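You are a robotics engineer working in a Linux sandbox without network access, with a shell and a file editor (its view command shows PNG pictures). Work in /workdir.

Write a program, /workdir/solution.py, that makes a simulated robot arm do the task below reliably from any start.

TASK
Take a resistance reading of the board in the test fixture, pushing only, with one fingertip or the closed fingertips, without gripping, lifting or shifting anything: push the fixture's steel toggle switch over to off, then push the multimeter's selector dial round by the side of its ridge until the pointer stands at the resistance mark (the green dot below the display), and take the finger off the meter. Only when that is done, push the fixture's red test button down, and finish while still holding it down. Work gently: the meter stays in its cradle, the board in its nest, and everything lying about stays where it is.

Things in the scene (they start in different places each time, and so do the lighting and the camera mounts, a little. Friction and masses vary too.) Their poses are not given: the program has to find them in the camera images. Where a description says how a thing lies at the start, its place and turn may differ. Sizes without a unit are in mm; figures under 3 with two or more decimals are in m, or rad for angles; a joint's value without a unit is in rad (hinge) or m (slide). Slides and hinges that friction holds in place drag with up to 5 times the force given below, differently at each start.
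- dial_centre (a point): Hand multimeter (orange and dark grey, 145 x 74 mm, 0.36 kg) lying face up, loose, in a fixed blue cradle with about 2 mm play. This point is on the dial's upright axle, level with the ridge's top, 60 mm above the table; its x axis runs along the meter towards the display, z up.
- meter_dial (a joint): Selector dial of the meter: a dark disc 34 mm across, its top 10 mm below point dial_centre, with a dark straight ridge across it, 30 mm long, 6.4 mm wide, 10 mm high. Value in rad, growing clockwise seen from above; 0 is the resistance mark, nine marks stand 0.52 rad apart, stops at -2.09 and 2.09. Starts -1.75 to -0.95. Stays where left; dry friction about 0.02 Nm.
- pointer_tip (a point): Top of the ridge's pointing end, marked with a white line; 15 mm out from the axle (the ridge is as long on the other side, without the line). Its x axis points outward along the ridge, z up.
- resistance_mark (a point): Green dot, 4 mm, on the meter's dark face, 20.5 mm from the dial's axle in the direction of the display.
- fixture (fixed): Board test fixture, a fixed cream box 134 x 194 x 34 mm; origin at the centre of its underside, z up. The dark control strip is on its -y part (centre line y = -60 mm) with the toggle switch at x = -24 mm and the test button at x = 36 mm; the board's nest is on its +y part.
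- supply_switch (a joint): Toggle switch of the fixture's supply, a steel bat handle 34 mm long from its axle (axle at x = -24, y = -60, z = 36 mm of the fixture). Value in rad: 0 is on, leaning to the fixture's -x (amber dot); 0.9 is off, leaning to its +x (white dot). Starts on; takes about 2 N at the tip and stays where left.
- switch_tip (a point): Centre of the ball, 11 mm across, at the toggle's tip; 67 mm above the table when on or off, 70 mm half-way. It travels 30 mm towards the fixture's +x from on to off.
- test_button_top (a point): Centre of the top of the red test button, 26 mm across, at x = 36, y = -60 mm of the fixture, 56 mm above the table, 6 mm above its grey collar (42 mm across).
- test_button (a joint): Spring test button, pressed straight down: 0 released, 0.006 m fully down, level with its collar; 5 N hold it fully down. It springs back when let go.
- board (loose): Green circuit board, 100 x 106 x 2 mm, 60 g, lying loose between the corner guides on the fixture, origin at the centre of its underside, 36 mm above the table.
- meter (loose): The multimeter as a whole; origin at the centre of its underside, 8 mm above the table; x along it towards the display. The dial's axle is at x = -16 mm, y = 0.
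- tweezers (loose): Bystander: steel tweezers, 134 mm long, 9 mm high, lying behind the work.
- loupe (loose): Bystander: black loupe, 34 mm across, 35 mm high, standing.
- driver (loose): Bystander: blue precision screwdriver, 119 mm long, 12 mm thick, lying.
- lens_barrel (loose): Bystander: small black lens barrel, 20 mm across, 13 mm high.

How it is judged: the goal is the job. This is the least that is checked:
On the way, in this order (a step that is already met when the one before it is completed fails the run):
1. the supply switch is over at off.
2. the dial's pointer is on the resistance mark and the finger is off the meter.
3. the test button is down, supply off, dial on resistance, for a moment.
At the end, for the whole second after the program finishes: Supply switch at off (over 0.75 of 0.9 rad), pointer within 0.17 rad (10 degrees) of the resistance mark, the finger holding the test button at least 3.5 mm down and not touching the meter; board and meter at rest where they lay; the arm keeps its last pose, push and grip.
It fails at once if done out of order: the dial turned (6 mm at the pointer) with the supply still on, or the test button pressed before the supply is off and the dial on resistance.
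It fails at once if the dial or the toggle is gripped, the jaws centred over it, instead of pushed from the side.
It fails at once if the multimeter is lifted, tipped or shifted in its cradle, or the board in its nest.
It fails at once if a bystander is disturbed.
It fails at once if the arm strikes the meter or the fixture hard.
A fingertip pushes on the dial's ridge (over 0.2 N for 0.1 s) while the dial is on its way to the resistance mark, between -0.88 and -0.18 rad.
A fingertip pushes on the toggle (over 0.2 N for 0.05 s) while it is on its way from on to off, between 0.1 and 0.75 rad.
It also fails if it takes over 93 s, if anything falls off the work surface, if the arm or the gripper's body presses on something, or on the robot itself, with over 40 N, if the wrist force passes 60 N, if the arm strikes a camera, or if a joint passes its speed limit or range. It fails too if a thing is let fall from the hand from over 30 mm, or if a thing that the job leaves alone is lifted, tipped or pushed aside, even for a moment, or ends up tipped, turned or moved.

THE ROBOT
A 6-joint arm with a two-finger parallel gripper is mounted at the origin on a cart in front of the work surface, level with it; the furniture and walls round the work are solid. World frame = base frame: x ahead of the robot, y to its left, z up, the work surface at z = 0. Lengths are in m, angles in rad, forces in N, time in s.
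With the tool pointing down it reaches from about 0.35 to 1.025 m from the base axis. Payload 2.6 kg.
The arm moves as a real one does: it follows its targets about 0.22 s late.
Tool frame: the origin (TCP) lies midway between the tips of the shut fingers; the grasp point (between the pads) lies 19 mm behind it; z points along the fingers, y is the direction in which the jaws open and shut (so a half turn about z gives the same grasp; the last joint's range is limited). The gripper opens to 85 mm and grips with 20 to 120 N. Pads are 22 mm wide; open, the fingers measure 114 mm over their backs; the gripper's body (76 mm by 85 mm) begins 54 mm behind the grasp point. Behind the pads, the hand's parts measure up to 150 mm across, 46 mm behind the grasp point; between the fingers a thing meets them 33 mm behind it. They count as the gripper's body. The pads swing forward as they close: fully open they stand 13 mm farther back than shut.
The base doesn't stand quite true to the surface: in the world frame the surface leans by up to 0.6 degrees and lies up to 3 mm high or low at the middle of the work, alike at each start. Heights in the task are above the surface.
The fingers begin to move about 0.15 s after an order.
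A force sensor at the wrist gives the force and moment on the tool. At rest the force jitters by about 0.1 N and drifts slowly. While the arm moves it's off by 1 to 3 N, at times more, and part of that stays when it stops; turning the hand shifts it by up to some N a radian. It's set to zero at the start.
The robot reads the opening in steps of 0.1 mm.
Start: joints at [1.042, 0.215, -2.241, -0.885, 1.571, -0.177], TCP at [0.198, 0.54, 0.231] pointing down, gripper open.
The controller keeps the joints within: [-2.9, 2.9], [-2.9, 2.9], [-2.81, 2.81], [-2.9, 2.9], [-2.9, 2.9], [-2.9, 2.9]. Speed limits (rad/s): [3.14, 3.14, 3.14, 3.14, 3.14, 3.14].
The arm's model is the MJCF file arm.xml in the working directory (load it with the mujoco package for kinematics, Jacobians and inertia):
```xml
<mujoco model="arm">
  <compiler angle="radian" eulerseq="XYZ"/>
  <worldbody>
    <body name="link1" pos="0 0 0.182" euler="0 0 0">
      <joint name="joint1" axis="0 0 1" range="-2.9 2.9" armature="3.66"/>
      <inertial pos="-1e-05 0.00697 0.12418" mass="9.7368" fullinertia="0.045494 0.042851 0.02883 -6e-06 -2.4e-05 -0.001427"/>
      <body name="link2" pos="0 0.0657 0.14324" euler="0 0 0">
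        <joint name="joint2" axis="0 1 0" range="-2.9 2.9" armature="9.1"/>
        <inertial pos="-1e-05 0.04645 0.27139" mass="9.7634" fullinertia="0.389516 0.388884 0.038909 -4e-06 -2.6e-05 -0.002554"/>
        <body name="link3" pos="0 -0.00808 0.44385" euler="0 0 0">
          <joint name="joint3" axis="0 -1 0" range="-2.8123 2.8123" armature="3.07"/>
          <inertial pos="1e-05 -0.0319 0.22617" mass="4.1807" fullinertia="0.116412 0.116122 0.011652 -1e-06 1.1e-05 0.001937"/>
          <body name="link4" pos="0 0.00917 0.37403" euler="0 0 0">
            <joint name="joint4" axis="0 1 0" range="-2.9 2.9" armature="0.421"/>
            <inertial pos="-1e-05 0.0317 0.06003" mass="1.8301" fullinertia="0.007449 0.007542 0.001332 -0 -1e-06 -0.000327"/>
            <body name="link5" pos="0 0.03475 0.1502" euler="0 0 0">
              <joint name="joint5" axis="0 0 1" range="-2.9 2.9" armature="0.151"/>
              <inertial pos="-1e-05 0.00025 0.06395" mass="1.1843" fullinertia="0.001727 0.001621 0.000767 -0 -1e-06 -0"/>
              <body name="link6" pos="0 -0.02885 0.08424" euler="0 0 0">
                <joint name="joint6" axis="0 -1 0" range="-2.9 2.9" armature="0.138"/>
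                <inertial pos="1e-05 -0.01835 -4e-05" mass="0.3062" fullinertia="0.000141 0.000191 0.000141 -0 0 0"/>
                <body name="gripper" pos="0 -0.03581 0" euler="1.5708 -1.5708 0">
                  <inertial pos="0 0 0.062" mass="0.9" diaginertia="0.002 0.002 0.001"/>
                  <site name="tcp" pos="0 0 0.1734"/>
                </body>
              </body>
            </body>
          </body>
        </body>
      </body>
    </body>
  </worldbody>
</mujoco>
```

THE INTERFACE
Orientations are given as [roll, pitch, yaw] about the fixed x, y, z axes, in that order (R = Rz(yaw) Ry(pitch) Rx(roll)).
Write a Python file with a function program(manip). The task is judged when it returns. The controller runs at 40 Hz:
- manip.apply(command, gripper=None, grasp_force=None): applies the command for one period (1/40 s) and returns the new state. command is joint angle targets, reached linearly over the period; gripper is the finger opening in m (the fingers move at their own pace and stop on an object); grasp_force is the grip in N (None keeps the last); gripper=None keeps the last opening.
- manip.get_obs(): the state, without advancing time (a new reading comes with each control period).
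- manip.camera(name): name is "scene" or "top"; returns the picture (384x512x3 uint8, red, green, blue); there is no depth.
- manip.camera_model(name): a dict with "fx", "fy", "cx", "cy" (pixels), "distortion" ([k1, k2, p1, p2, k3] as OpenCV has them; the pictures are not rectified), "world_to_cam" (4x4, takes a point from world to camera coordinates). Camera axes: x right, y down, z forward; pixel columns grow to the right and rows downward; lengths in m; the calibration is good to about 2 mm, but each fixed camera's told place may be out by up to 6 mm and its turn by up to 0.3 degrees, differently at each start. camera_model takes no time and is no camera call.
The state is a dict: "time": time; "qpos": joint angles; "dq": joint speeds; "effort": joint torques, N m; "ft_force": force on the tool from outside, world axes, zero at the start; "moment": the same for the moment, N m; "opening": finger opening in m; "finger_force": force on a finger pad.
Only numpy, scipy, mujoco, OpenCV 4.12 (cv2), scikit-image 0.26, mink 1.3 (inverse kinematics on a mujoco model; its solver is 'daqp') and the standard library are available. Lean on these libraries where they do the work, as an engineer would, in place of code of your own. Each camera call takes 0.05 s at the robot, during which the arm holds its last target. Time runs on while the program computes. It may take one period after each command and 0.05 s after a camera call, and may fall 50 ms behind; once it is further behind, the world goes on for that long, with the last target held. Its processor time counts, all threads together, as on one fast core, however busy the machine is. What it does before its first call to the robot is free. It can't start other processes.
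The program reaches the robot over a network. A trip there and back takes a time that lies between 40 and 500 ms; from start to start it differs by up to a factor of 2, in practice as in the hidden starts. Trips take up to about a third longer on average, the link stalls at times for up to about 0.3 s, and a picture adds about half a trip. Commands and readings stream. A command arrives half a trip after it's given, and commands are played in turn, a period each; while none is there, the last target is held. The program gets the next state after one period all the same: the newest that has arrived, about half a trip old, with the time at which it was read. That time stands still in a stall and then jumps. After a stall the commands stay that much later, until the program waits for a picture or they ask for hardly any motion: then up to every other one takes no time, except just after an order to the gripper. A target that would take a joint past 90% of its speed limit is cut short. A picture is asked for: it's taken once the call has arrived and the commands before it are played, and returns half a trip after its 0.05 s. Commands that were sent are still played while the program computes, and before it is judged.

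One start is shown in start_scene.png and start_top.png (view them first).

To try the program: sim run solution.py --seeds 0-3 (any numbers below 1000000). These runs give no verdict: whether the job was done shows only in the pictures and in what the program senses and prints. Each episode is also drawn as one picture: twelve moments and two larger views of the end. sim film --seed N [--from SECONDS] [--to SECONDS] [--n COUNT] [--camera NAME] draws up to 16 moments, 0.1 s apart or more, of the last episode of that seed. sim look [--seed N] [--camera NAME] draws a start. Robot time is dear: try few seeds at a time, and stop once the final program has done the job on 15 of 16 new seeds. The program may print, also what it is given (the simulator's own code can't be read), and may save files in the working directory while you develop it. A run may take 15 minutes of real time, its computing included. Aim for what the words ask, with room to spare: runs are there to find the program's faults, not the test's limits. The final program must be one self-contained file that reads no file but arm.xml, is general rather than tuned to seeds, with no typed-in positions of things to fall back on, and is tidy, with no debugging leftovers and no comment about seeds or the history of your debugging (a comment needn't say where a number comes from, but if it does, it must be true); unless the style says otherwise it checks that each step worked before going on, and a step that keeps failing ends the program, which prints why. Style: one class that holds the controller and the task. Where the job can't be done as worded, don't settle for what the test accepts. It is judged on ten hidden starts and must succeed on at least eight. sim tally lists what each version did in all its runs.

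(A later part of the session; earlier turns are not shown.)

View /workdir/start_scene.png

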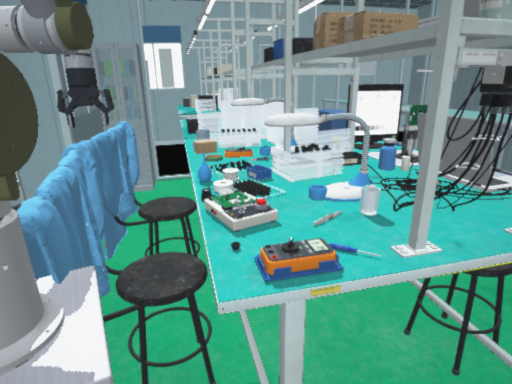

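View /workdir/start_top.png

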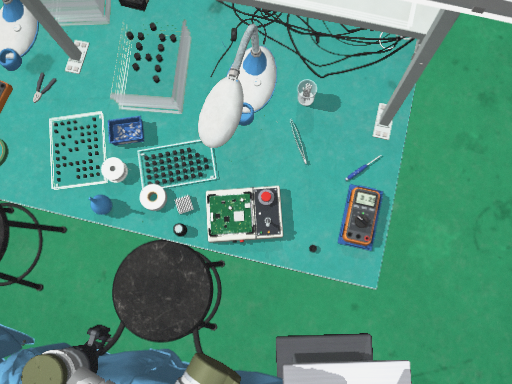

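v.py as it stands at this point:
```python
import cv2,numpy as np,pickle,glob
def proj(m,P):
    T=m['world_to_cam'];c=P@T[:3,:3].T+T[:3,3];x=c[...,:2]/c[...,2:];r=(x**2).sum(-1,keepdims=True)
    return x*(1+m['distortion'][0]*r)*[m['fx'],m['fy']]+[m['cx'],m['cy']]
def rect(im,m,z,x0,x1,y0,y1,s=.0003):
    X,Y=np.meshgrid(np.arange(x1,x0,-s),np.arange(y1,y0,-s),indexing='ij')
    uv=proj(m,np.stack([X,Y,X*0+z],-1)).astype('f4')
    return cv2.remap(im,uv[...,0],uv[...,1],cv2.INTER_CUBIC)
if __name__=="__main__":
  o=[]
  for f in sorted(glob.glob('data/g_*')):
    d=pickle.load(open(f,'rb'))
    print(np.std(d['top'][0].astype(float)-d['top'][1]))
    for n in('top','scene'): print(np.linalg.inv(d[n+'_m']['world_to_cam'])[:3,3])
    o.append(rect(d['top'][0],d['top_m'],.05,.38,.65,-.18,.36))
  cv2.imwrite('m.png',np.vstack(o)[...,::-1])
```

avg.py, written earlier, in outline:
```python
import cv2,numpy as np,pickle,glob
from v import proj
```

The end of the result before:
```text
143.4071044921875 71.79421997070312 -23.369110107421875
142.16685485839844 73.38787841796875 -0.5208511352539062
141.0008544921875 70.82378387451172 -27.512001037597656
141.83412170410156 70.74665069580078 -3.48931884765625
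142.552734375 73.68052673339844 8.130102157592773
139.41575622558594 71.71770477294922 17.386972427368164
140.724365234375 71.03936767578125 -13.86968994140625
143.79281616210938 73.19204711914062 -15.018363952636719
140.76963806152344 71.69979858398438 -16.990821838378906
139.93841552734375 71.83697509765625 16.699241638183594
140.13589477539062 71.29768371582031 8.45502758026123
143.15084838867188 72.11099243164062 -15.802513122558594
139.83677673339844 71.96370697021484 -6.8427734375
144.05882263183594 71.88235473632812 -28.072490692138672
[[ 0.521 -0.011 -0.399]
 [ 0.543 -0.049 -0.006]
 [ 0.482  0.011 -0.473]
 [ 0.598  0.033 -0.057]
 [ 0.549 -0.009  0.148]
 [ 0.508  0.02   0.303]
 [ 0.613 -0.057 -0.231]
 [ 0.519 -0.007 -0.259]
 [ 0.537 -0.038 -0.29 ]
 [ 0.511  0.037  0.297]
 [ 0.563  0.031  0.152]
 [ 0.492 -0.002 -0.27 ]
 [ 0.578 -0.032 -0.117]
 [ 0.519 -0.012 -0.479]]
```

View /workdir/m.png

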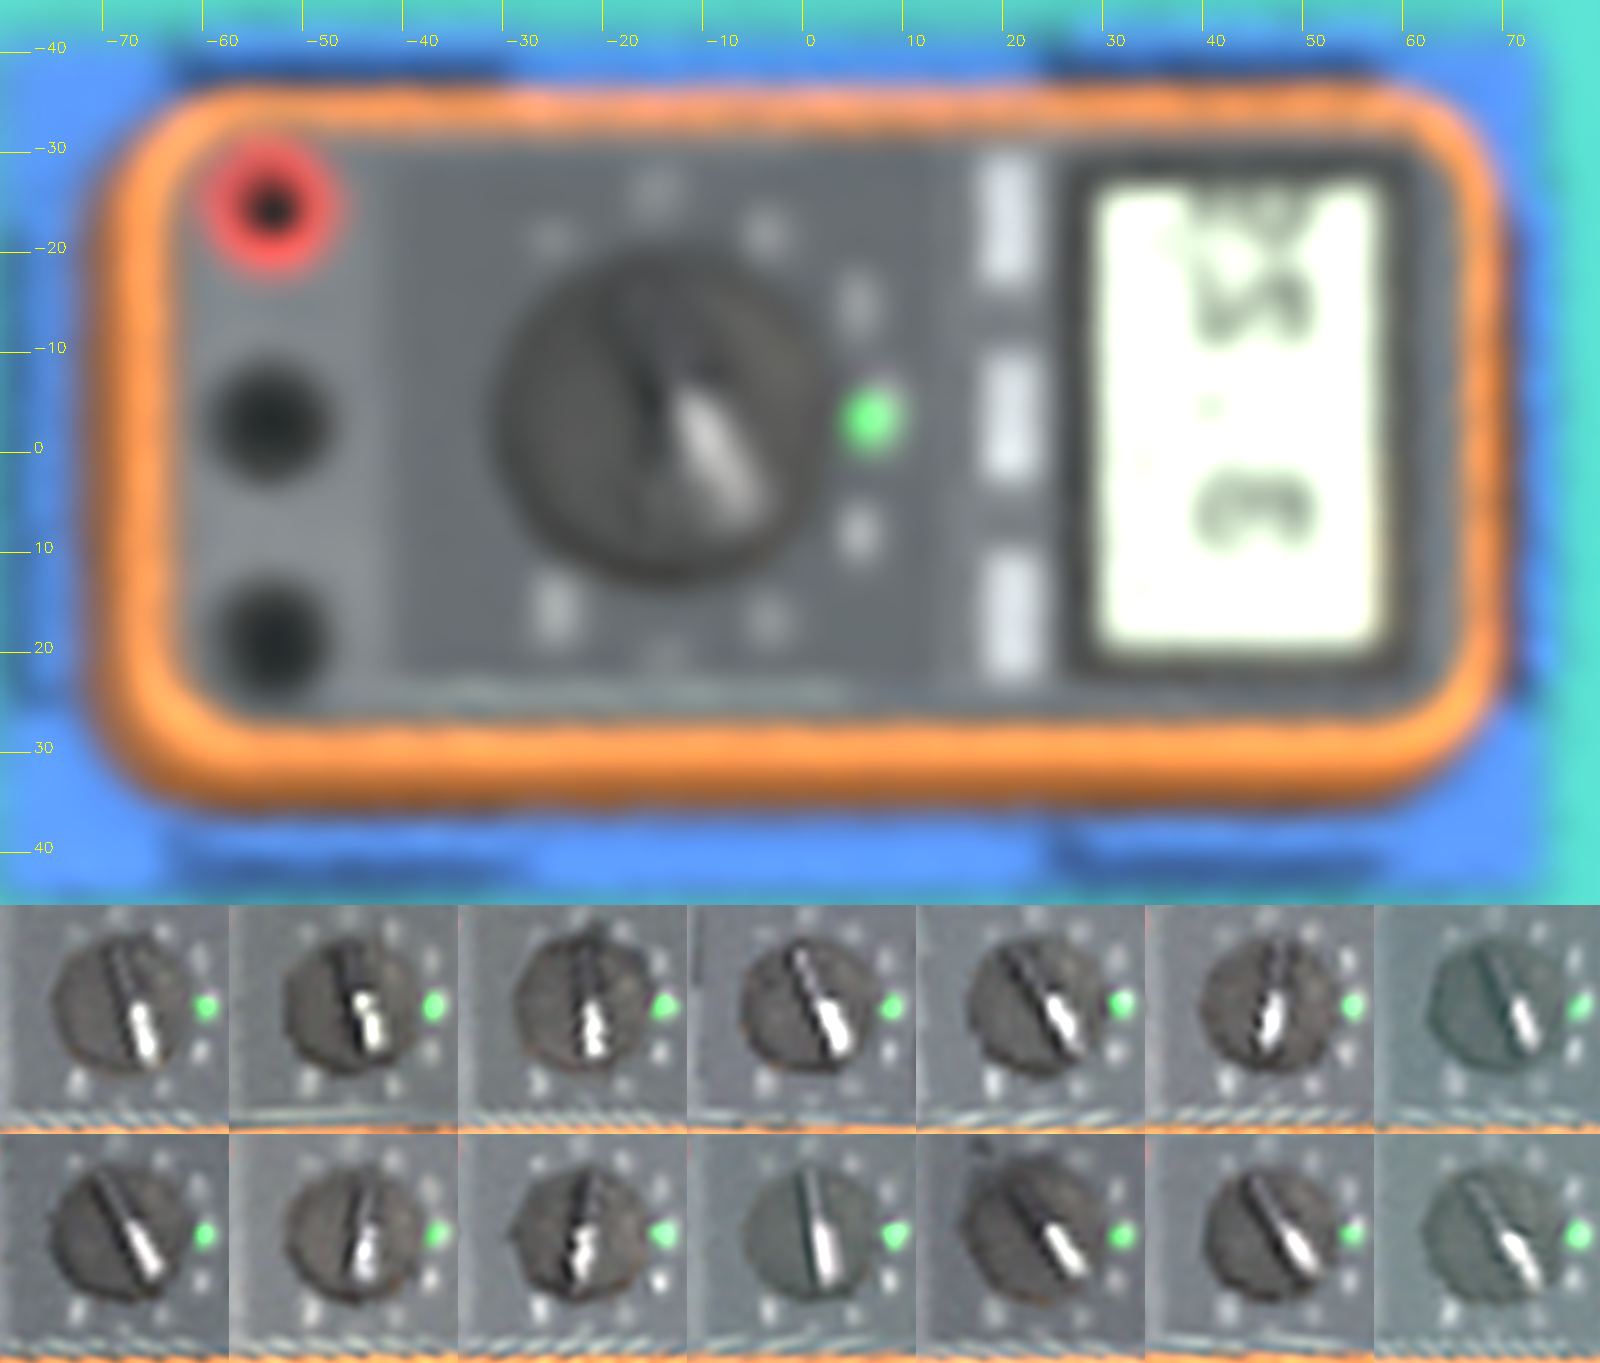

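```bash
cd /workdir; cp base.py ex2.py; cat >> ex2.py <<'E'
def program(manip):
    a=A(manip); a.go(a.p,a.R,gripper=0.,grasp_force=60)
    a.snap('start')
    a.move([.42,.22,.23],down(0)); a.snap('a')
    a.move([.5,.16,.12]); a.snap('b')
    a.move([.58,.05,.12]); a.snap('c')
    a.move([.52,-.06,.12]); a.snap('d')
    a.move([.5,0,.36]); a.snap('e')
    a.move([.52,.03,.14],down(0,.35,np.pi/2)); a.snap('t1')
    a.move([.52,.03,.14],down(0,-.35,np.pi/2)); a.snap('t2')
    a.move([.52,.03,.14],down(0,-.3,0)); a.snap('t3')
    a.move([.5,-.15,.14],down(0)); a.snap('look')
    pickle.dump((a.log,a.pics,{n:manip.camera_model(n) for n in('top','scene')}),open('data/ex2.pkl','wb'))
E
sim run ex2.py --seeds 0
python - <<'E'
import pickle,numpy as np,cv2
from v import *
L,P,M=pickle.load(open('data/ex2.pkl','rb'))
r=[]
for tag,a,b,o,(p,R) in P:
    uv=proj(M['top'],p-R[:,2]*.27); h=32
    c=cv2.getRectSubPix(a,(2*h+1,2*h+1),tuple(map(float,uv)));c=cv2.resize(c,(360,360),interpolation=cv2.INTER_CUBIC);cv2.circle(c,(180,180),2,(255,0,0),-1);r.append(c)
    print(tag,p.round(4),a[int(uv[1]) if uv[1]<384 else 0,int(uv[0])])
cv2.imwrite('m.png',np.vstack([np.hstack(r[:5]),np.hstack(r[5:]),cv2.resize(P[3][2][20:150,230:430],(1800,1170),interpolation=cv2.INTER_CUBIC)[:700]])[...,::-1])
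E
```

View /workdir/m.png

```text
seed 0: ran (22.76 s)
  peaks (forces smoothed over 0.04 s; joint_speed as a share of its limit): {'wrist_N': 1.8, 'joint_speed': 0.46}
seed 0 drawn, picture: /workdir/pics/film_4_0.png
1 run
start [0.197  0.539  0.2302] [135 138 106]
a [0.42   0.22   0.2301] [141 145 112]
b [0.5  0.16 0.12] [139 142 111]
c [0.58 0.05 0.12] [129 134 101]
d [ 0.52 -0.06  0.12] [130 133 100]
e [0.5  0.   0.36] [127 131  97]
t1 [0.52 0.03 0.14] [117 118  90]
t2 [0.52 0.03 0.14] [131 134 103]
t3 [0.52   0.0299 0.14  ] [120 123  91]
look [ 0.5  -0.15  0.14] [126 129  96]
```

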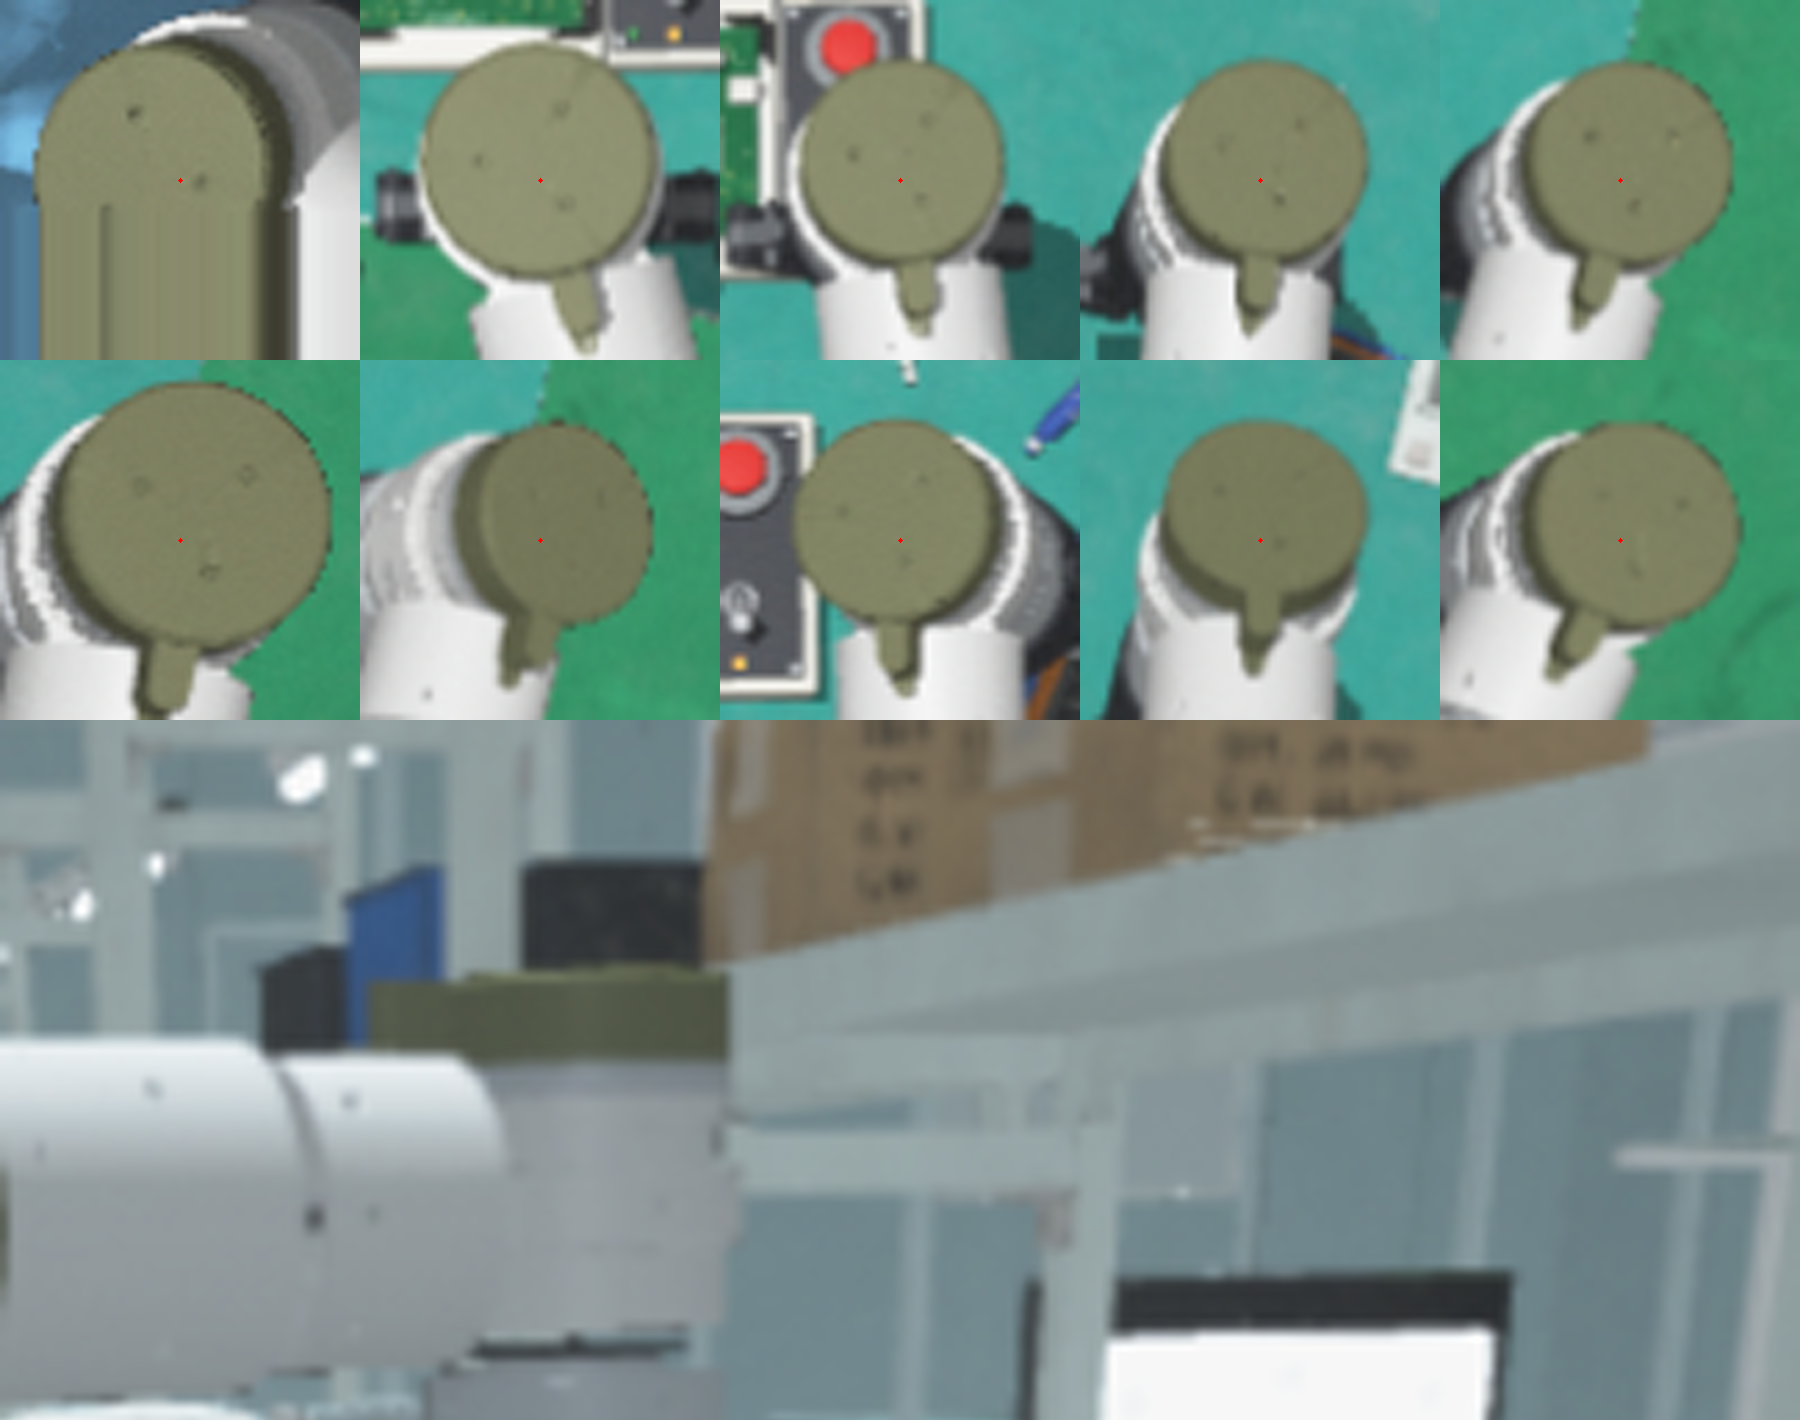

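```bash
cd /workdir; cat > solution.py <<'E'
"""Resistance reading: supply toggle off, dial to the green mark, hold the test button.

The closed fingertips point straight down and push with their narrow side.  The top
camera, corrected against the arm's own wrist cap, finds the things and checks each step;
the wrist force sensor guards every move that touches something.
"""
from collections import deque

import cv2
import mink
import mujoco
import numpy as np
from scipy.ndimage import map_coordinates
from scipy.optimize import least_squares
from scipy.spatial.transform import Rotation

DT = 1 / 40
UP = np.array([0.0, 0.0, 1.0])

# Hand
PAD_HALF_WIDTH = 0.011      # TCP to the pushing side of the closed pads, along tool x
PAD_OFFSET = 0.003          # contact point along tool y: the middle of one pad
CAP_HEIGHT = 0.273          # TCP to the flat top of the olive wrist cap
CAP_RADIUS = 0.034
TRAVEL_Z = 0.11             # clears the fixture, the meter and the bystanders

# Fixture, in its own frame
STRIP_Y = -0.060
STRIP_Z = 0.035
BUTTON_X = 0.036
BUTTON_Z = 0.056
BUTTON_RADIUS = 0.013
BUTTON_STROKE = 0.006
TOGGLE_X = -0.024
TOGGLE_THROW = 0.0148       # ball's travel either side of the axle
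BALL_Z = 0.067
BALL_RADIUS = 0.0055

# Meter, in its own frame
METER_SIZE = (0.145, 0.074)
FACE_Z = 0.046
DIAL_X = -0.016
DISC_Z = 0.050
RIDGE_Z = 0.060
RIDGE_HALF_LENGTH = 0.015
RIDGE_HALF_WIDTH = 0.0032
DIAL_TOLERANCE = 0.07       # rad, as seen by the camera


class StepFailed(Exception):
    """A step of the job could not be done."""


class ResistanceReading:
    """Controller and task.  A planar pose is (x, y, yaw) in the world frame."""

    def __init__(self, manip):
        self.model = mujoco.MjModel.from_xml_path("arm.xml")
        self.data = mujoco.MjData(self.model)
        self.ik = mink.Configuration(self.model)
        self.ik_task = mink.FrameTask("tcp", "site", position_cost=1.0, orientation_cost=0.3)
        self.ik_limits = [mink.ConfigurationLimit(self.model)]

        self.manip = manip
        self.state = manip.get_obs()
        self.ik.update(self.state["qpos"])
        self.target, turn = self.tcp()
        self.yaw = np.arctan2(turn[1, 0], turn[0, 0])
        self.forces = deque([self.state["ft_force"]], maxlen=10)
        self.force_zero = np.zeros(3)
        self.stale_periods = 0
        self.surface_z = 0.0
        self.set_camera(manip.camera_model("top"))

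    # ------------------------------------------------------------------ geometry

    @staticmethod
    def heading(angle):
        return np.array([np.cos(angle), np.sin(angle), 0.0])

    @staticmethod
    def wrap(angle, period=2 * np.pi):
        return (angle + period / 2) % period - period / 2

    def place(self, pose, x, y, height):
        """World point of (x, y) in the frame `pose`, `height` above the surface."""
        origin = np.array([pose[0], pose[1], self.surface_z + height])
        return origin + x * self.heading(pose[2]) + y * self.heading(pose[2] + np.pi / 2)

    def shifted(self, pose, x, y, turn=0.0):
        return np.array([*self.place(pose, x, y, 0.0)[:2], pose[2] + turn])

    # ------------------------------------------------------------------ vision

    def set_camera(self, model):
        self.intrinsics = np.array([[model["fx"], 0, model["cx"]],
                                    [0, model["fy"], model["cy"]], [0, 0, 1]])
        self.distortion = np.asarray(model["distortion"], float)
        self.world_to_cam = np.array(model["world_to_cam"], float)

    def plan_view(self, image, pose, height, half_size, pixel):
        """The picture resampled on a level plane about `pose`; columns run along its x,
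        rows along its y.  Returns the view and the x and y of its pixels."""
        nx, ny = (round(half / pixel) for half in half_size)
        x, y = np.meshgrid(np.arange(-nx, nx + 1) * pixel, np.arange(-ny, ny + 1) * pixel)
        plane = np.column_stack([pixel * self.heading(pose[2]),
                                 pixel * self.heading(pose[2] + np.pi / 2),
                                 self.place(pose, x[0, 0], y[0, 0], height)])
        to_cam = self.world_to_cam[:3] @ np.vstack([plane, [0, 0, 1]])
        maps = cv2.initUndistortRectifyMap(self.intrinsics, self.distortion, None,
                                           np.linalg.inv(to_cam), x.shape[::-1], cv2.CV_32FC1)
        return cv2.remap(image, *maps, cv2.INTER_CUBIC), x, y

    def bench_view(self, image, height):
        """Plan view of everything ahead of the robot that it can reach."""
        return self.plan_view(image, (0.65, 0.0, 0.0), height, (0.35, 0.5), 0.002)

    @staticmethod
    def centroid(strength, x, y):
        """Centre of the part of `strength` that is above 40 % of its peak."""
        weight = np.clip(strength - 0.4 * strength.max(), 0, None)
        return np.array([np.sum(weight * x), np.sum(weight * y)]) / max(weight.sum(), 1e-9)

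    def find_cap(self, image, centre):
        """Where the top of the wrist cap, truly at `centre`, appears to be (None if unseen)."""
        pixel = 0.001
        view, x, y = self.plan_view(image, (*centre[:2], 0.0), centre[2] - self.surface_z,
                                    (0.06, 0.06), pixel)
        red = view[..., 0]
        level = np.median(red[np.hypot(x, y) < 0.018])
        angles = np.linspace(0, 2 * np.pi, 120, endpoint=False)
        rays = np.column_stack([np.cos(angles), np.sin(angles)])
        radii = np.arange(0.02, 0.05, 0.0001)
        fit = np.array([0.0, 0.0, CAP_RADIUS])
        for _ in range(3):
            samples = (fit[:2] + rays[:, None] * radii[:, None] - x[0, 0]) / pixel
            profile = map_coordinates(red, [samples[..., 1], samples[..., 0]], order=1)
            outside = np.abs(profile - level) > 0.22 * level
            edge = (fit[:2] + rays * radii[outside.argmax(axis=1), None])[outside.any(axis=1)]
            if len(edge) < 60:
                return None
            result = least_squares(lambda c: (np.hypot(*(edge - c[:2]).T) - c[2]) / pixel,
                                   fit, loss="cauchy", f_scale=0.5, x_scale=pixel)
            fit = result.x
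        self.dbg = fit, np.sum(np.abs(result.fun) < 1)
        if abs(fit[2] - CAP_RADIUS) > 0.002 or np.sum(np.abs(result.fun) < 1) < 60:
            return None
        return centre + [fit[0], fit[1], 0.0]

    def correct_camera(self, true_points, seen_points):
        """Shift and turn the camera, within its stated errors, so that the points agree."""
        true, seen = (np.array(points) @ self.world_to_cam[:3, :3].T + self.world_to_cam[:3, 3]
                      for points in (true_points, seen_points))
        spread = np.repeat([0.003, 0.004], 3)   # rad, m
        sighting_error = 0.0003                 # rad

        def misfit(step):
            moved = Rotation.from_rotvec(step[:3]).apply(true) + step[3:]
            return (moved[:, :2] / moved[:, 2:] - seen[:, :2] / seen[:, 2:]).ravel()

        step = least_squares(lambda s: np.r_[misfit(s) / sighting_error, s / spread],
                             np.zeros(6), x_scale=spread).x
        print('cal', step.round(4), (misfit(step) * 1e3).round(2))
        if np.abs(misfit(step)).max() > 6 * sighting_error:
            raise StepFailed("the top camera does not agree with the arm")
        correction = np.eye(4)
        correction[:3, :3] = Rotation.from_rotvec(step[:3]).as_matrix()
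        correction[:3, 3] = step[3:]
        self.world_to_cam = correction @ self.world_to_cam

    def align(self, image, pose, height, half_size, channel, boxes, discs, hidden):
        """Refine `pose` by matching one colour channel to a drawing of the thing's top.

        The drawing is in mm: boxes (x0, x1, y0, y1, shade), then discs (x, y, radius, shade);
        the discs (x, y, radius) in `hidden` are left out.  Returns pose and correlation.
        """
        pixel = 0.001
        view, x, y = self.plan_view(image, pose, height, half_size, pixel)
        x, y = x * 1000, y * 1000
        drawing = np.zeros(x.shape)
        for x0, x1, y0, y1, shade in boxes:
            inside = np.minimum(np.minimum(x - x0, x1 - x), np.minimum(y - y0, y1 - y))
            drawing += np.clip(inside + 0.5, 0, 1) * (shade - drawing)
        for cx, cy, radius, shade in discs:
            drawing += np.clip(radius - np.hypot(x - cx, y - cy) + 0.5, 0, 1) * (shade - drawing)
        drawing = cv2.GaussianBlur(drawing.astype(np.float32), (0, 0), 1.3)
        mask = np.ones(x.shape, np.uint8)
        for cx, cy, radius in hidden:
            mask[np.hypot(x - cx, y - cy) < radius] = 0
        middle = np.array([x.shape[1] // 2, x.shape[0] // 2, 1])
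        criteria = (cv2.TERM_CRITERIA_COUNT | cv2.TERM_CRITERIA_EPS, 30, 1e-5)
        score = 0.0
        for blur in (9, 1):
            try:
                score, warp = cv2.findTransformECC(
                    drawing, np.ascontiguousarray(view[..., channel]),
                    np.eye(2, 3, dtype=np.float32), cv2.MOTION_EUCLIDEAN, criteria, mask, blur)
            except cv2.error:
                return pose, 0.0
            pose = self.shifted(pose, *(warp @ middle - middle[:2]) * pixel,
                                np.arctan2(warp[1, 0], warp[0, 0]))
            view = self.plan_view(image, pose, height, half_size, pixel)[0]
        return pose, score

    def align_fixture(self, image, pose):
        boxes = [(-999, 999, -999, 999, 60), (-67, 67, -97, 97, 235),   # mat, box
                 (-60, 60, -91, -30, 80), (-50, 50, -17, 89, 60)]       # strip, board
        hidden = [(36, -60, 25), (-28, -60, 22), (0, 36, 44)]           # button, toggle, chips
        return self.align(image, pose, STRIP_Z, (0.075, 0.105), 0, boxes, [], hidden)

    def align_meter(self, image, pose):
        boxes = [(-999, 999, -999, 999, 125), (-64, 64, -29, 29, 86),   # holster, face
                 (-64, -44, -29, 29, 104), (23.5, 59.5, -27, 27, 55),   # socket band, bezel
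                 (27.3, 55.3, -23, 23, 220), (37, 49, -23, -7, 175), (37, 49, 6, 13, 160)]
        boxes += [(16, 21, y - 6.5, y + 6.5, 180) for y in (-20, 0, 20)]    # keys
        discs = [(-55.5, 0, 6, 35), (-55.5, 22, 6, 35), (-55.5, -22, 3, 35),    # sockets
                 (-16, 0, 17, 62), (4.5, 0, 2.2, 220)]                  # dial, green mark
        return self.align(image, pose, FACE_Z, (0.064, 0.027), 1, boxes, discs, [(-15, -1, 16)])

    def find_fixture(self, image):
        """Pose of the fixture: a red disc of the button's size with the box round it."""
        view, x, y = self.bench_view(image, BUTTON_Z)
        red, green, blue = cv2.split(view)
        mask = (red > 1.7 * green) & (red > 1.7 * blue) & (green < 1.4 * blue + 10) & (red > 80)
        _, _, stats, centres = cv2.connectedComponentsWithStats(mask.astype(np.uint8))
        pixel = x[0, 1] - x[0, 0]
        best, best_score = None, 0.7
        for area, centre in zip(stats[1:, cv2.CC_STAT_AREA], centres[1:]):
            if not 0.6 < area * pixel ** 2 / (np.pi * BUTTON_RADIUS ** 2) < 1.6:
                continue
            button = np.array([0.65 + x[0, 0], y[0, 0], 0.0]) + [*centre * pixel, 0.0]
            around, u, v = self.plan_view(image, button, STRIP_Z, (0.17, 0.17), pixel)
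            red, green, blue = cv2.split(around)
            board = (green > 1.5 * red) & (green > 1.3 * blue)
            cream = (red > 0.85 * green) & (red > 0.7 * np.percentile(red, 97))
            yaws = np.radians(np.arange(-180, 180, 2))
            votes = np.zeros(len(yaws))
            for found, xs, ys in ((board, np.linspace(-0.04, 0.04, 7), np.linspace(0, 0.08, 7)),
                                  (cream, (-0.061, 0.061), np.linspace(-0.01, 0.08, 20))):
                spots = np.add.outer(np.array(xs) - BUTTON_X, 1j * (ys - STRIP_Y)).ravel()
                spots = (np.outer(np.exp(1j * yaws), spots) - u[0, 0] - 1j * v[0, 0]) / pixel
                votes += map_coordinates(found.astype(float), [spots.imag, spots.real],
                                         order=1).mean(axis=1)
            button[2] = yaws[votes.argmax()]
            pose, score = self.align_fixture(image, self.shifted(button, -BUTTON_X, -STRIP_Y))
            if score > best_score:
                best, best_score = pose, score
        if best is None:
            raise StepFailed("the fixture is not to be seen")
        self.dbg = best_score, best
        # The button fixes the position better than the box, whose walls show from above.
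        button = self.shifted(best, BUTTON_X, STRIP_Y)
        view, x, y = self.plan_view(image, button, BUTTON_Z - BUTTON_STROKE / 2, (0.02, 0.02), 0.0005)
        redness = view[..., 0] - view[..., 1]
        return self.shifted(best, *self.centroid(np.minimum(redness, 0.6 * redness.max()), x, y))

    def find_meter(self, image):
        """Pose of the meter: an orange outline of its size with its face inside."""
        view, x, y = self.bench_view(image, FACE_Z)
        red, green, blue = cv2.split(view)
        mask = ((red > 1.25 * green) & (green > 1.15 * blue) & (red > 60)).astype(np.uint8)
        mask = cv2.morphologyEx(mask, cv2.MORPH_CLOSE, np.ones((5, 5), np.uint8))
        pixel = x[0, 1] - x[0, 0]
        best, best_score = None, 0.8
        for outline in cv2.findContours(mask, cv2.RETR_EXTERNAL, cv2.CHAIN_APPROX_SIMPLE)[0]:
            centre, size, degrees = cv2.minAreaRect(outline)
            if np.abs(np.sort(size)[::-1] * pixel - METER_SIZE).max() > 0.02:
                continue
            yaw = np.radians(degrees + (90 if size[0] < size[1] else 0))
            for turn in (0, np.pi):
                guess = (0.65 + x[0, 0] + centre[0] * pixel, y[0, 0] + centre[1] * pixel,
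                         self.wrap(yaw + turn))
                pose, score = self.align_meter(image, guess)
                if score > best_score:
                    best, best_score = pose, score
        if best is None:
            raise StepFailed("the meter is not to be seen")
        self.dbg = best_score
        return best

    def read_dial(self, image, meter):
        """The dial's value from the white line on its ridge; clockwise from the green mark."""
        view, x, y = self.plan_view(image, self.shifted(meter, DIAL_X, 0.0), RIDGE_Z,
                                    (0.018, 0.018), 0.0005)
        within = np.hypot(x, y) < RIDGE_HALF_LENGTH + 0.0005
        white = np.minimum(view[..., 0], view[..., 2])
        line = np.where(within, white - np.median(white[within]), 0)
        if line.max() < 30:
            raise StepFailed("the dial's white line is not to be seen")
        middle = self.centroid(line, x, y)
        weight = np.clip(line - 0.4 * line.max(), 0, None).ravel()
        scatter = np.cov([x.ravel(), y.ravel()], aweights=weight)
        bearing = np.arctan2(middle[1], middle[0])
        axis = 0.5 * np.arctan2(2 * scatter[0, 1], scatter[0, 0] - scatter[1, 1])
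        self.dbg = -bearing, -self.wrap(axis - bearing, np.pi), np.hypot(*middle), line.max()
        return -(bearing + 0.3 * self.wrap(axis - bearing, np.pi))

    def read_toggle(self, image, fixture):
        """Brightness at the ball's on and off places, relative to the strip."""
        view, x, y = self.plan_view(image, self.shifted(fixture, TOGGLE_X, STRIP_Y), BALL_Z,
                                    (0.025, 0.012), 0.0005)
        return view
E
cat > off.py <<'E'
import numpy as np,pickle,cv2,time
import solution as so
from avg import S
def mk(m):
    t=so.ResistanceReading.__new__(so.ResistanceReading);t.surface_z=0;t.set_camera(m);return t
if __name__=="__main__":
  L,P,M=pickle.load(open('data/ex2.pkl','rb'));t=mk(M['top'])
  from scipy.optimize import least_squares
  from scipy.spatial.transform import Rotation as Rot
  for H in(.268,.273,.278):
    so.CAP_RADIUS=.035
    for tag,a,b,o,(p,R) in P[1:]:
        c=p-R[:,2]*H; r=t.find_cap(a.astype('f4'),c); print(H,tag,(t.dbg[0]*1e3).round(2),t.dbg[1])
  V=[];F=[]
  for im,m in S:
    t=mk(m);im=im.astype('f4');t0=time.process_time()
    f=t.find_fixture(im);a=t.dbg;me=t.find_meter(im);b=t.dbg;d=t.read_dial(im,me)
    v,x,y=t.plan_view(im,t.shifted(me,.0045,0),so.FACE_Z,(.005,.005),.0005);g=t.centroid(v[...,1]-v[...,0]/2-v[...,2]/2,x,y)
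    print(f.round(3),round(a[0],2),((f-a[1])*1e3).round(1)[:2],me.round(3),round(b,2),(g*1e3).round(1),np.round(t.dbg,4),round(time.process_time()-t0,2))
    F.append(t.plan_view(im,f,.035,(.08,.11),.00025)[0]);V.append(t.plan_view(im,t.shifted(f,-.024,-.06),.067,(.031,.02),.00025)[0])
  F=np.mean(F,0)
  for x in range(-70,80,10): cv2.line(F,(320+x*4,0),(320+x*4,20),(255,255,0));cv2.putText(F,str(x),(310+x*4,35),0,.4,(255,255,0))
  for y in range(-100,110,10): cv2.line(F,(0,440+y*4),(20,440+y*4),(255,255,0));cv2.putText(F,str(y),(23,440+y*4),0,.4,(255,255,0))
  V=np.vstack([np.hstack((V+V[:1])[i:i+3]) for i in range(0,15,3)])
  cv2.imwrite('m.png',np.hstack([F[:805],V])[...,::-1])
E
python off.py
```

View /workdir/m.png

```text
0.268 a [ 6.6   1.39 34.47] 104
0.268 b [ 7.53 -0.45 34.35] 97
0.268 c [ 8.32 -2.99 34.49] 105
0.268 d [ 6.79 -4.73 34.46] 106
0.268 e [ 7.69 -5.23 34.85] 111
0.268 t1 [ 5.58 -5.21 35.11] 67
0.268 t2 [ 7.62  3.47 33.84] 77
0.268 t3 [11.8  -3.05 33.08] 40
0.268 look [ 6.08 -6.79 34.52] 108
0.273 a [ 6.17  1.27 34.24] 104
0.273 b [ 6.75 -0.23 34.17] 96
0.273 c [ 7.12 -2.18 34.31] 105
0.273 d [ 5.9  -3.35 34.29] 106
0.273 e [ 6.63 -3.81 34.62] 111
0.273 t1 [ 4.77 -2.22 34.91] 68
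0.273 t2 [ 6.86  2.07 33.67] 76
0.273 t3 [ 9.03 -2.23 32.93] 40
0.273 look [ 5.28 -4.9  34.34] 108
0.278 a [ 5.75  1.23 34.12] 102
0.278 b [ 5.950e+00 -1.000e-02  3.399e+01] 96
0.278 c [ 5.89 -1.37 34.15] 105
0.278 d [ 5.01 -1.97 34.11] 106
0.278 e [ 5.57 -2.38 34.39] 111
0.278 t1 [ 3.93  0.83 34.76] 69
0.278 t2 [ 5.9   0.82 33.49] 79
0.278 t3 [ 6.31 -1.3  32.74] 41
0.278 look [ 4.46 -3.   34.16] 109
[0.576 0.228 0.01 ] 0.79 [ 0.7 -0.1] [ 0.522 -0.015 -0.406] 0.97 [-0. -0.] [-1.258100e+00 -8.670000e-02  8.100000e-03  1.447328e+02] 0.05
[ 0.476  0.159 -0.315] 0.81 [0.4 0. ] [ 0.545 -0.052 -0.011] 0.97 [-0.5  0. ] [-1.221600e+00 -5.100000e-02  6.700000e-03  1.345829e+02] 0.04
[ 0.589  0.165 -0.492] 0.74 [0.5 0.5] [ 0.482  0.008 -0.479] 0.97 [-0.3 -0.3] [-1.45240e+00 -6.57000e-02  7.40000e-03  1.40061e+02] 0.05
[0.554 0.227 0.162] 0.76 [0.  0.6] [ 0.6    0.03  -0.064] 0.97 [-0.4  0.1] [-1.091700e+00 -9.780000e-02  6.800000e-03  1.720605e+02] 0.05
[ 0.546  0.254 -0.063] 0.79 [0.9 0.1] [ 0.552 -0.011  0.144] 0.97 [-0.8 -0.4] [-9.401000e-01 -8.390000e-02  6.300000e-03  1.444161e+02] 0.05
Traceback (most recent call last):
  File "/workdir/off.py", line 17, in <module>
    f=t.find_fixture(im);a=t.dbg;me=t.find_meter(im);b=t.dbg;d=t.read_dial(im,me)
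  File "/workdir/solution.py", line 249, in find_fixture
    raise StepFailed("the fixture is not to be seen")
solution.StepFailed: the fixture is not to be seen
```

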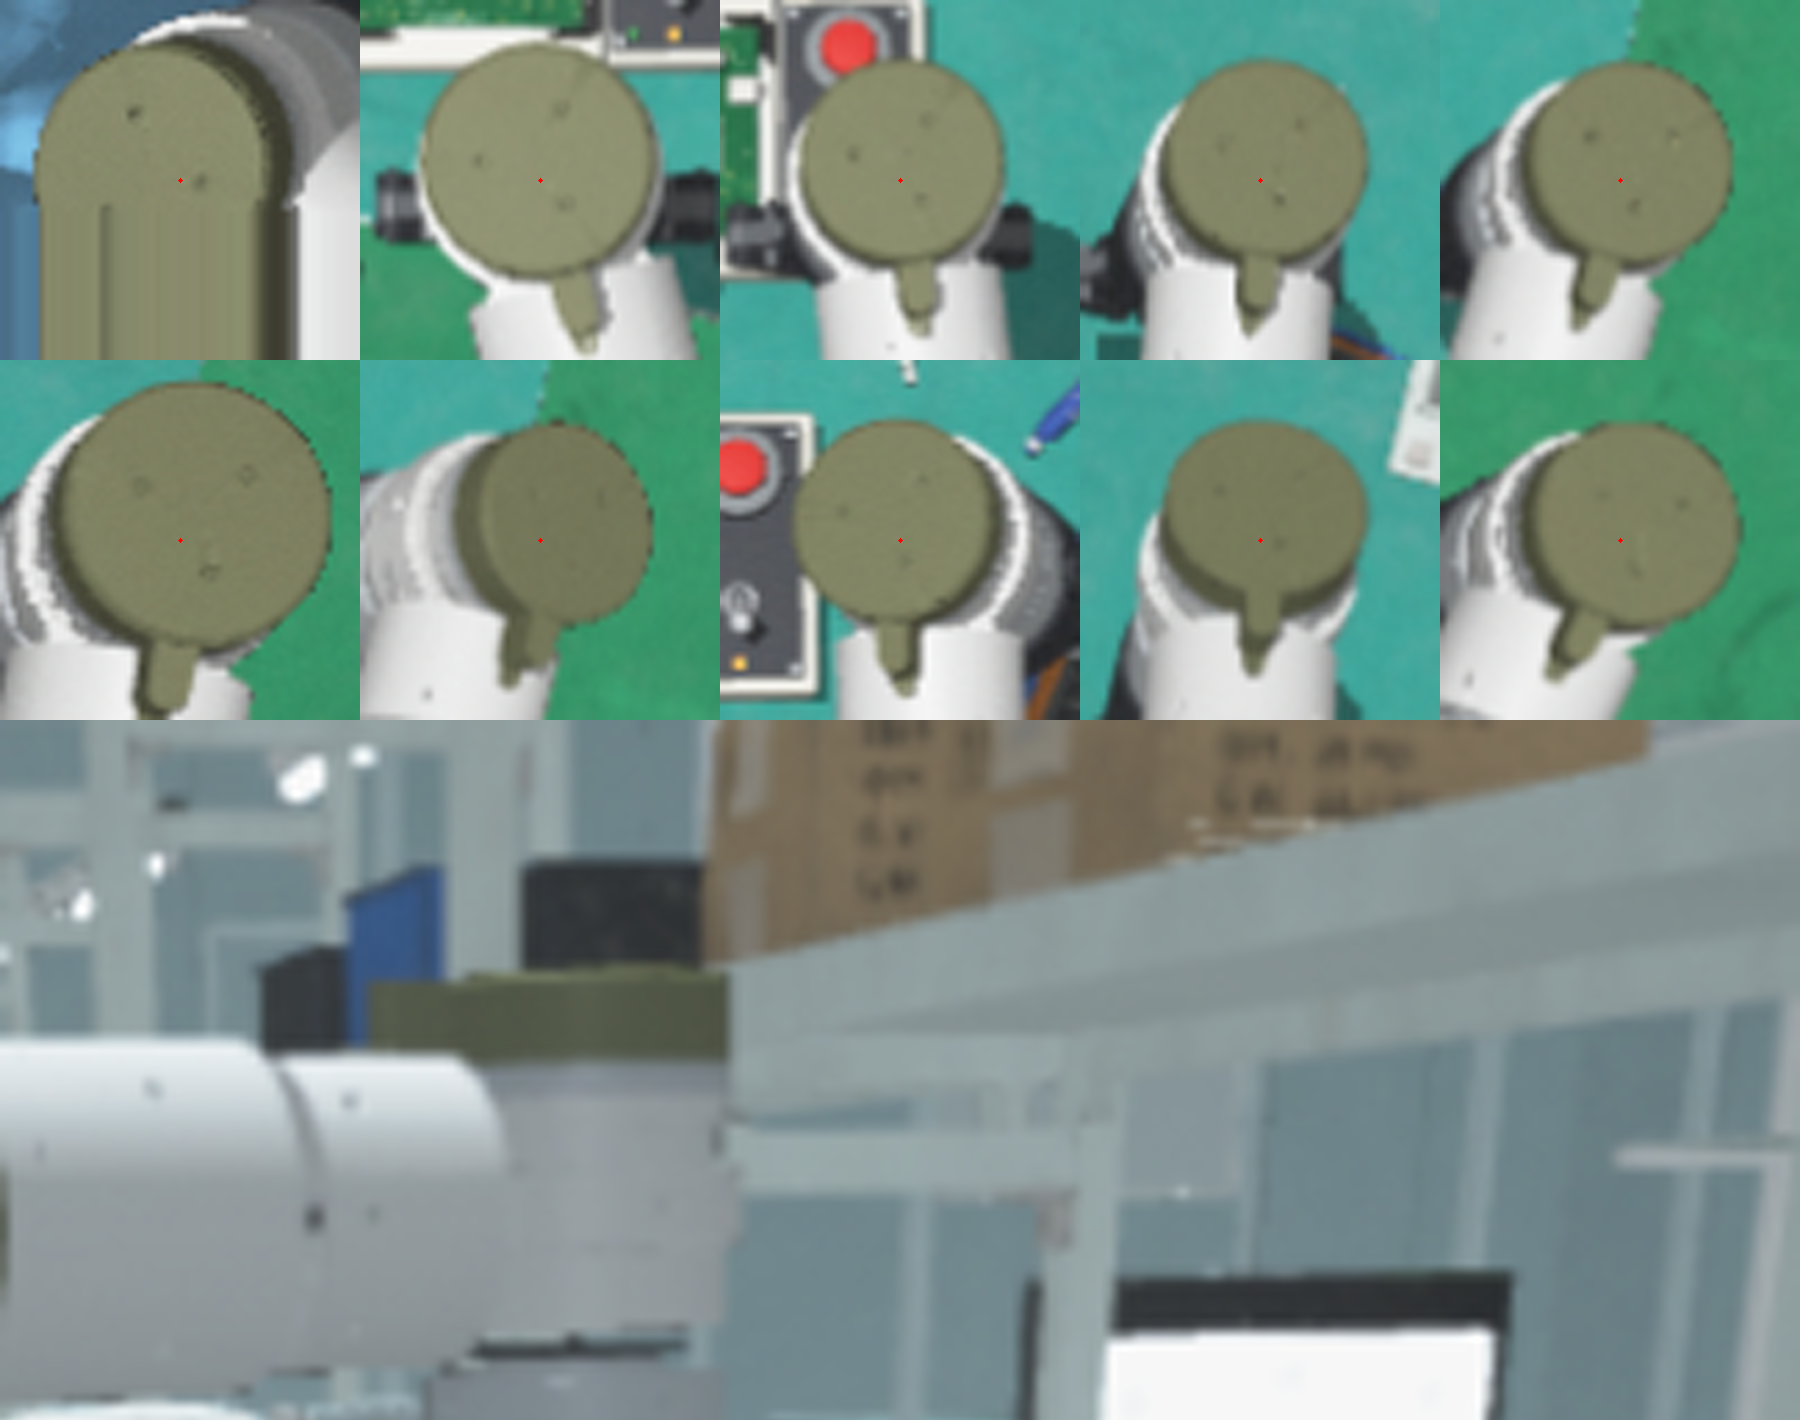

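```bash
cd /workdir; sed -i 's/None, 0.7$/None, 0.5/; s/CAP_HEIGHT = 0.273/CAP_HEIGHT = 0.278/' solution.py; python off.py | tail -14
cat > cap.py <<'E'
from off import *
L,P,M=pickle.load(open('data/ex2.pkl','rb'))
for H in (.276,.278,.28):
  for tag,a,b,o,(p,R) in P[1:]:
    t=mk(M['top']);c=p-R[:,2]*H
    T=np.eye(4);T[:3,:3]=R@np.diag([1,-1,-1]);T[:3,3]=c;t.world_to_cam=t.world_to_cam@T
    t.find_cap(a.astype('f4'),np.zeros(3));e=T[:3,:3]@[*t.dbg[0][:2],0]+c
    C=np.linalg.inv(M['top']['world_to_cam'])[:3,3];e=C+(e-C)*(c[2]-C[2])/(e[2]-C[2])
    print(H,tag,((e-c)*1e3).round(2),round(t.dbg[0][2]*1e3,2),t.dbg[1])
E
python cap.py
```

View /workdir/m.png

```text
[0.576 0.228 0.01 ] 0.79 [ 0.7 -0.1] [ 0.522 -0.015 -0.406] 0.97 [-0. -0.] [-1.258100e+00 -8.670000e-02  8.100000e-03  1.447328e+02] 0.05
[ 0.476  0.159 -0.315] 0.81 [0.4 0. ] [ 0.545 -0.052 -0.011] 0.97 [-0.5  0. ] [-1.221600e+00 -5.100000e-02  6.700000e-03  1.345829e+02] 0.04
[ 0.589  0.165 -0.492] 0.74 [0.5 0.5] [ 0.482  0.008 -0.479] 0.97 [-0.3 -0.3] [-1.45240e+00 -6.57000e-02  7.40000e-03  1.40061e+02] 0.05
[0.554 0.227 0.162] 0.76 [0.  0.6] [ 0.6    0.03  -0.064] 0.97 [-0.4  0.1] [-1.091700e+00 -9.780000e-02  6.800000e-03  1.720605e+02] 0.04
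[ 0.546  0.254 -0.063] 0.79 [0.9 0.1] [ 0.552 -0.011  0.144] 0.97 [-0.8 -0.4] [-9.401000e-01 -8.390000e-02  6.300000e-03  1.444161e+02] 0.05
[ 0.573  0.225 -0.128] 0.7 [0.2 0.7] [0.512 0.018 0.298] 0.97 [ 0.2 -0. ] [-1.5661e+00 -1.9760e-01  5.9000e-03  1.5883e+02] 0.06
[ 0.574  0.161 -0.172] 0.75 [0.2 0.6] [ 0.614 -0.061 -0.236] 0.97 [-0.3  0.2] [-1.029900e+00 -2.122000e-01  6.500000e-03  1.127677e+02] 0.06
[ 0.547  0.252 -0.311] 0.81 [ 0.4 -0.9] [ 0.52  -0.01  -0.264] 0.97 [-0.5 -0.2] [-1.044000e+00 -5.250000e-02  6.100000e-03  1.197932e+02] 0.04
[ 0.572  0.189 -0.243] 0.75 [0.6 0.2] [ 0.538 -0.042 -0.297] 0.97 [-0.1 -0.5] [-1.493300e+00 -1.688000e-01  6.300000e-03  1.316111e+02] 0.05
[ 0.531  0.254 -0.192] 0.71 [0.3 1.2] [0.514 0.034 0.293] 0.97 [-0.3 -0.3] [-1.637800e+00 -6.710000e-02  6.200000e-03  1.135509e+02] 0.05
[ 0.586  0.264 -0.028] 0.72 [-0.1  0.1] [0.566 0.028 0.147] 0.96 [ 0.2 -0.2] [-1.313800e+00 -9.500000e-02  6.000000e-03  1.246959e+02] 0.07
[ 0.562  0.169 -0.323] 0.78 [ 1.2 -0.1] [ 0.493 -0.005 -0.275] 0.97 [-0.4  0.2] [-8.485000e-01 -1.360000e-01  6.600000e-03  1.265841e+02] 0.05
[ 0.537  0.142 -0.087] 0.69 [-0.2  0.4] [ 0.58  -0.035 -0.122] 0.97 [-0.2 -0.2] [-8.100000e-01 -1.799000e-01  7.100000e-03  1.326292e+02] 0.07
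[ 0.548  0.186 -0.182] 0.81 [0.4 0.2] [ 0.519 -0.016 -0.483] 0.97 [-0.7 -0. ] [-1.099300e+00  9.270000e-02  5.800000e-03  1.449912e+02] 0.05
0.276 a [5.91 1.25 0.  ] 34.18 102
0.276 b [ 6.29 -0.07  0.  ] 34.08 96
0.276 c [ 6.39 -1.69  0.  ] 34.21 105
0.276 d [ 5.36 -2.51  0.  ] 34.19 105
0.276 e [ 6.01 -2.95  0.  ] 34.47 111
0.276 t1 [ 5.14 -5.12  0.  ] 35.0 84
0.276 t2 [5.93 1.57 0.  ] 34.45 98
0.276 t3 [ 8.56 -1.54  0.  ] 34.89 111
0.276 look [ 4.79 -3.77 -0.  ] 34.23 108
0.278 a [5.71 1.24 0.  ] 34.1 102
0.278 b [ 5.95 -0.02  0.  ] 34.0 96
0.278 c [ 5.9  -1.37  0.  ] 34.15 105
0.278 d [ 5.01 -1.96 -0.  ] 34.11 106
0.278 e [ 5.57 -2.38 -0.  ] 34.38 111
0.278 t1 [ 4.79 -3.89  0.  ] 34.91 84
0.278 t2 [5.6  1.03 0.  ] 34.39 101
0.278 t3 [ 7.47 -1.19  0.  ] 34.82 111
0.278 look [ 4.46 -3.    0.  ] 34.16 109
0.28 a [5.55 1.2  0.  ] 34.03 102
0.28 b [5.65 0.12 0.  ] 33.94 93
0.28 c [ 5.41 -1.06  0.  ] 34.07 105
0.28 d [ 4.64 -1.42  0.  ] 34.05 105
0.28 e [ 5.15 -1.82  0.  ] 34.29 111
0.28 t1 [ 4.45 -2.67  0.  ] 34.83 84
0.28 t2 [5.26 0.5  0.  ] 34.31 100
0.28 t3 [ 6.36 -0.84 -0.  ] 34.73 111
0.28 look [ 4.15 -2.26  0.  ] 34.09 109
[ WARN:0@1.257] global loadsave.cpp:1063 imwrite_ Unsupported depth image for selected encoder is fallbacked to CV_8U.
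```

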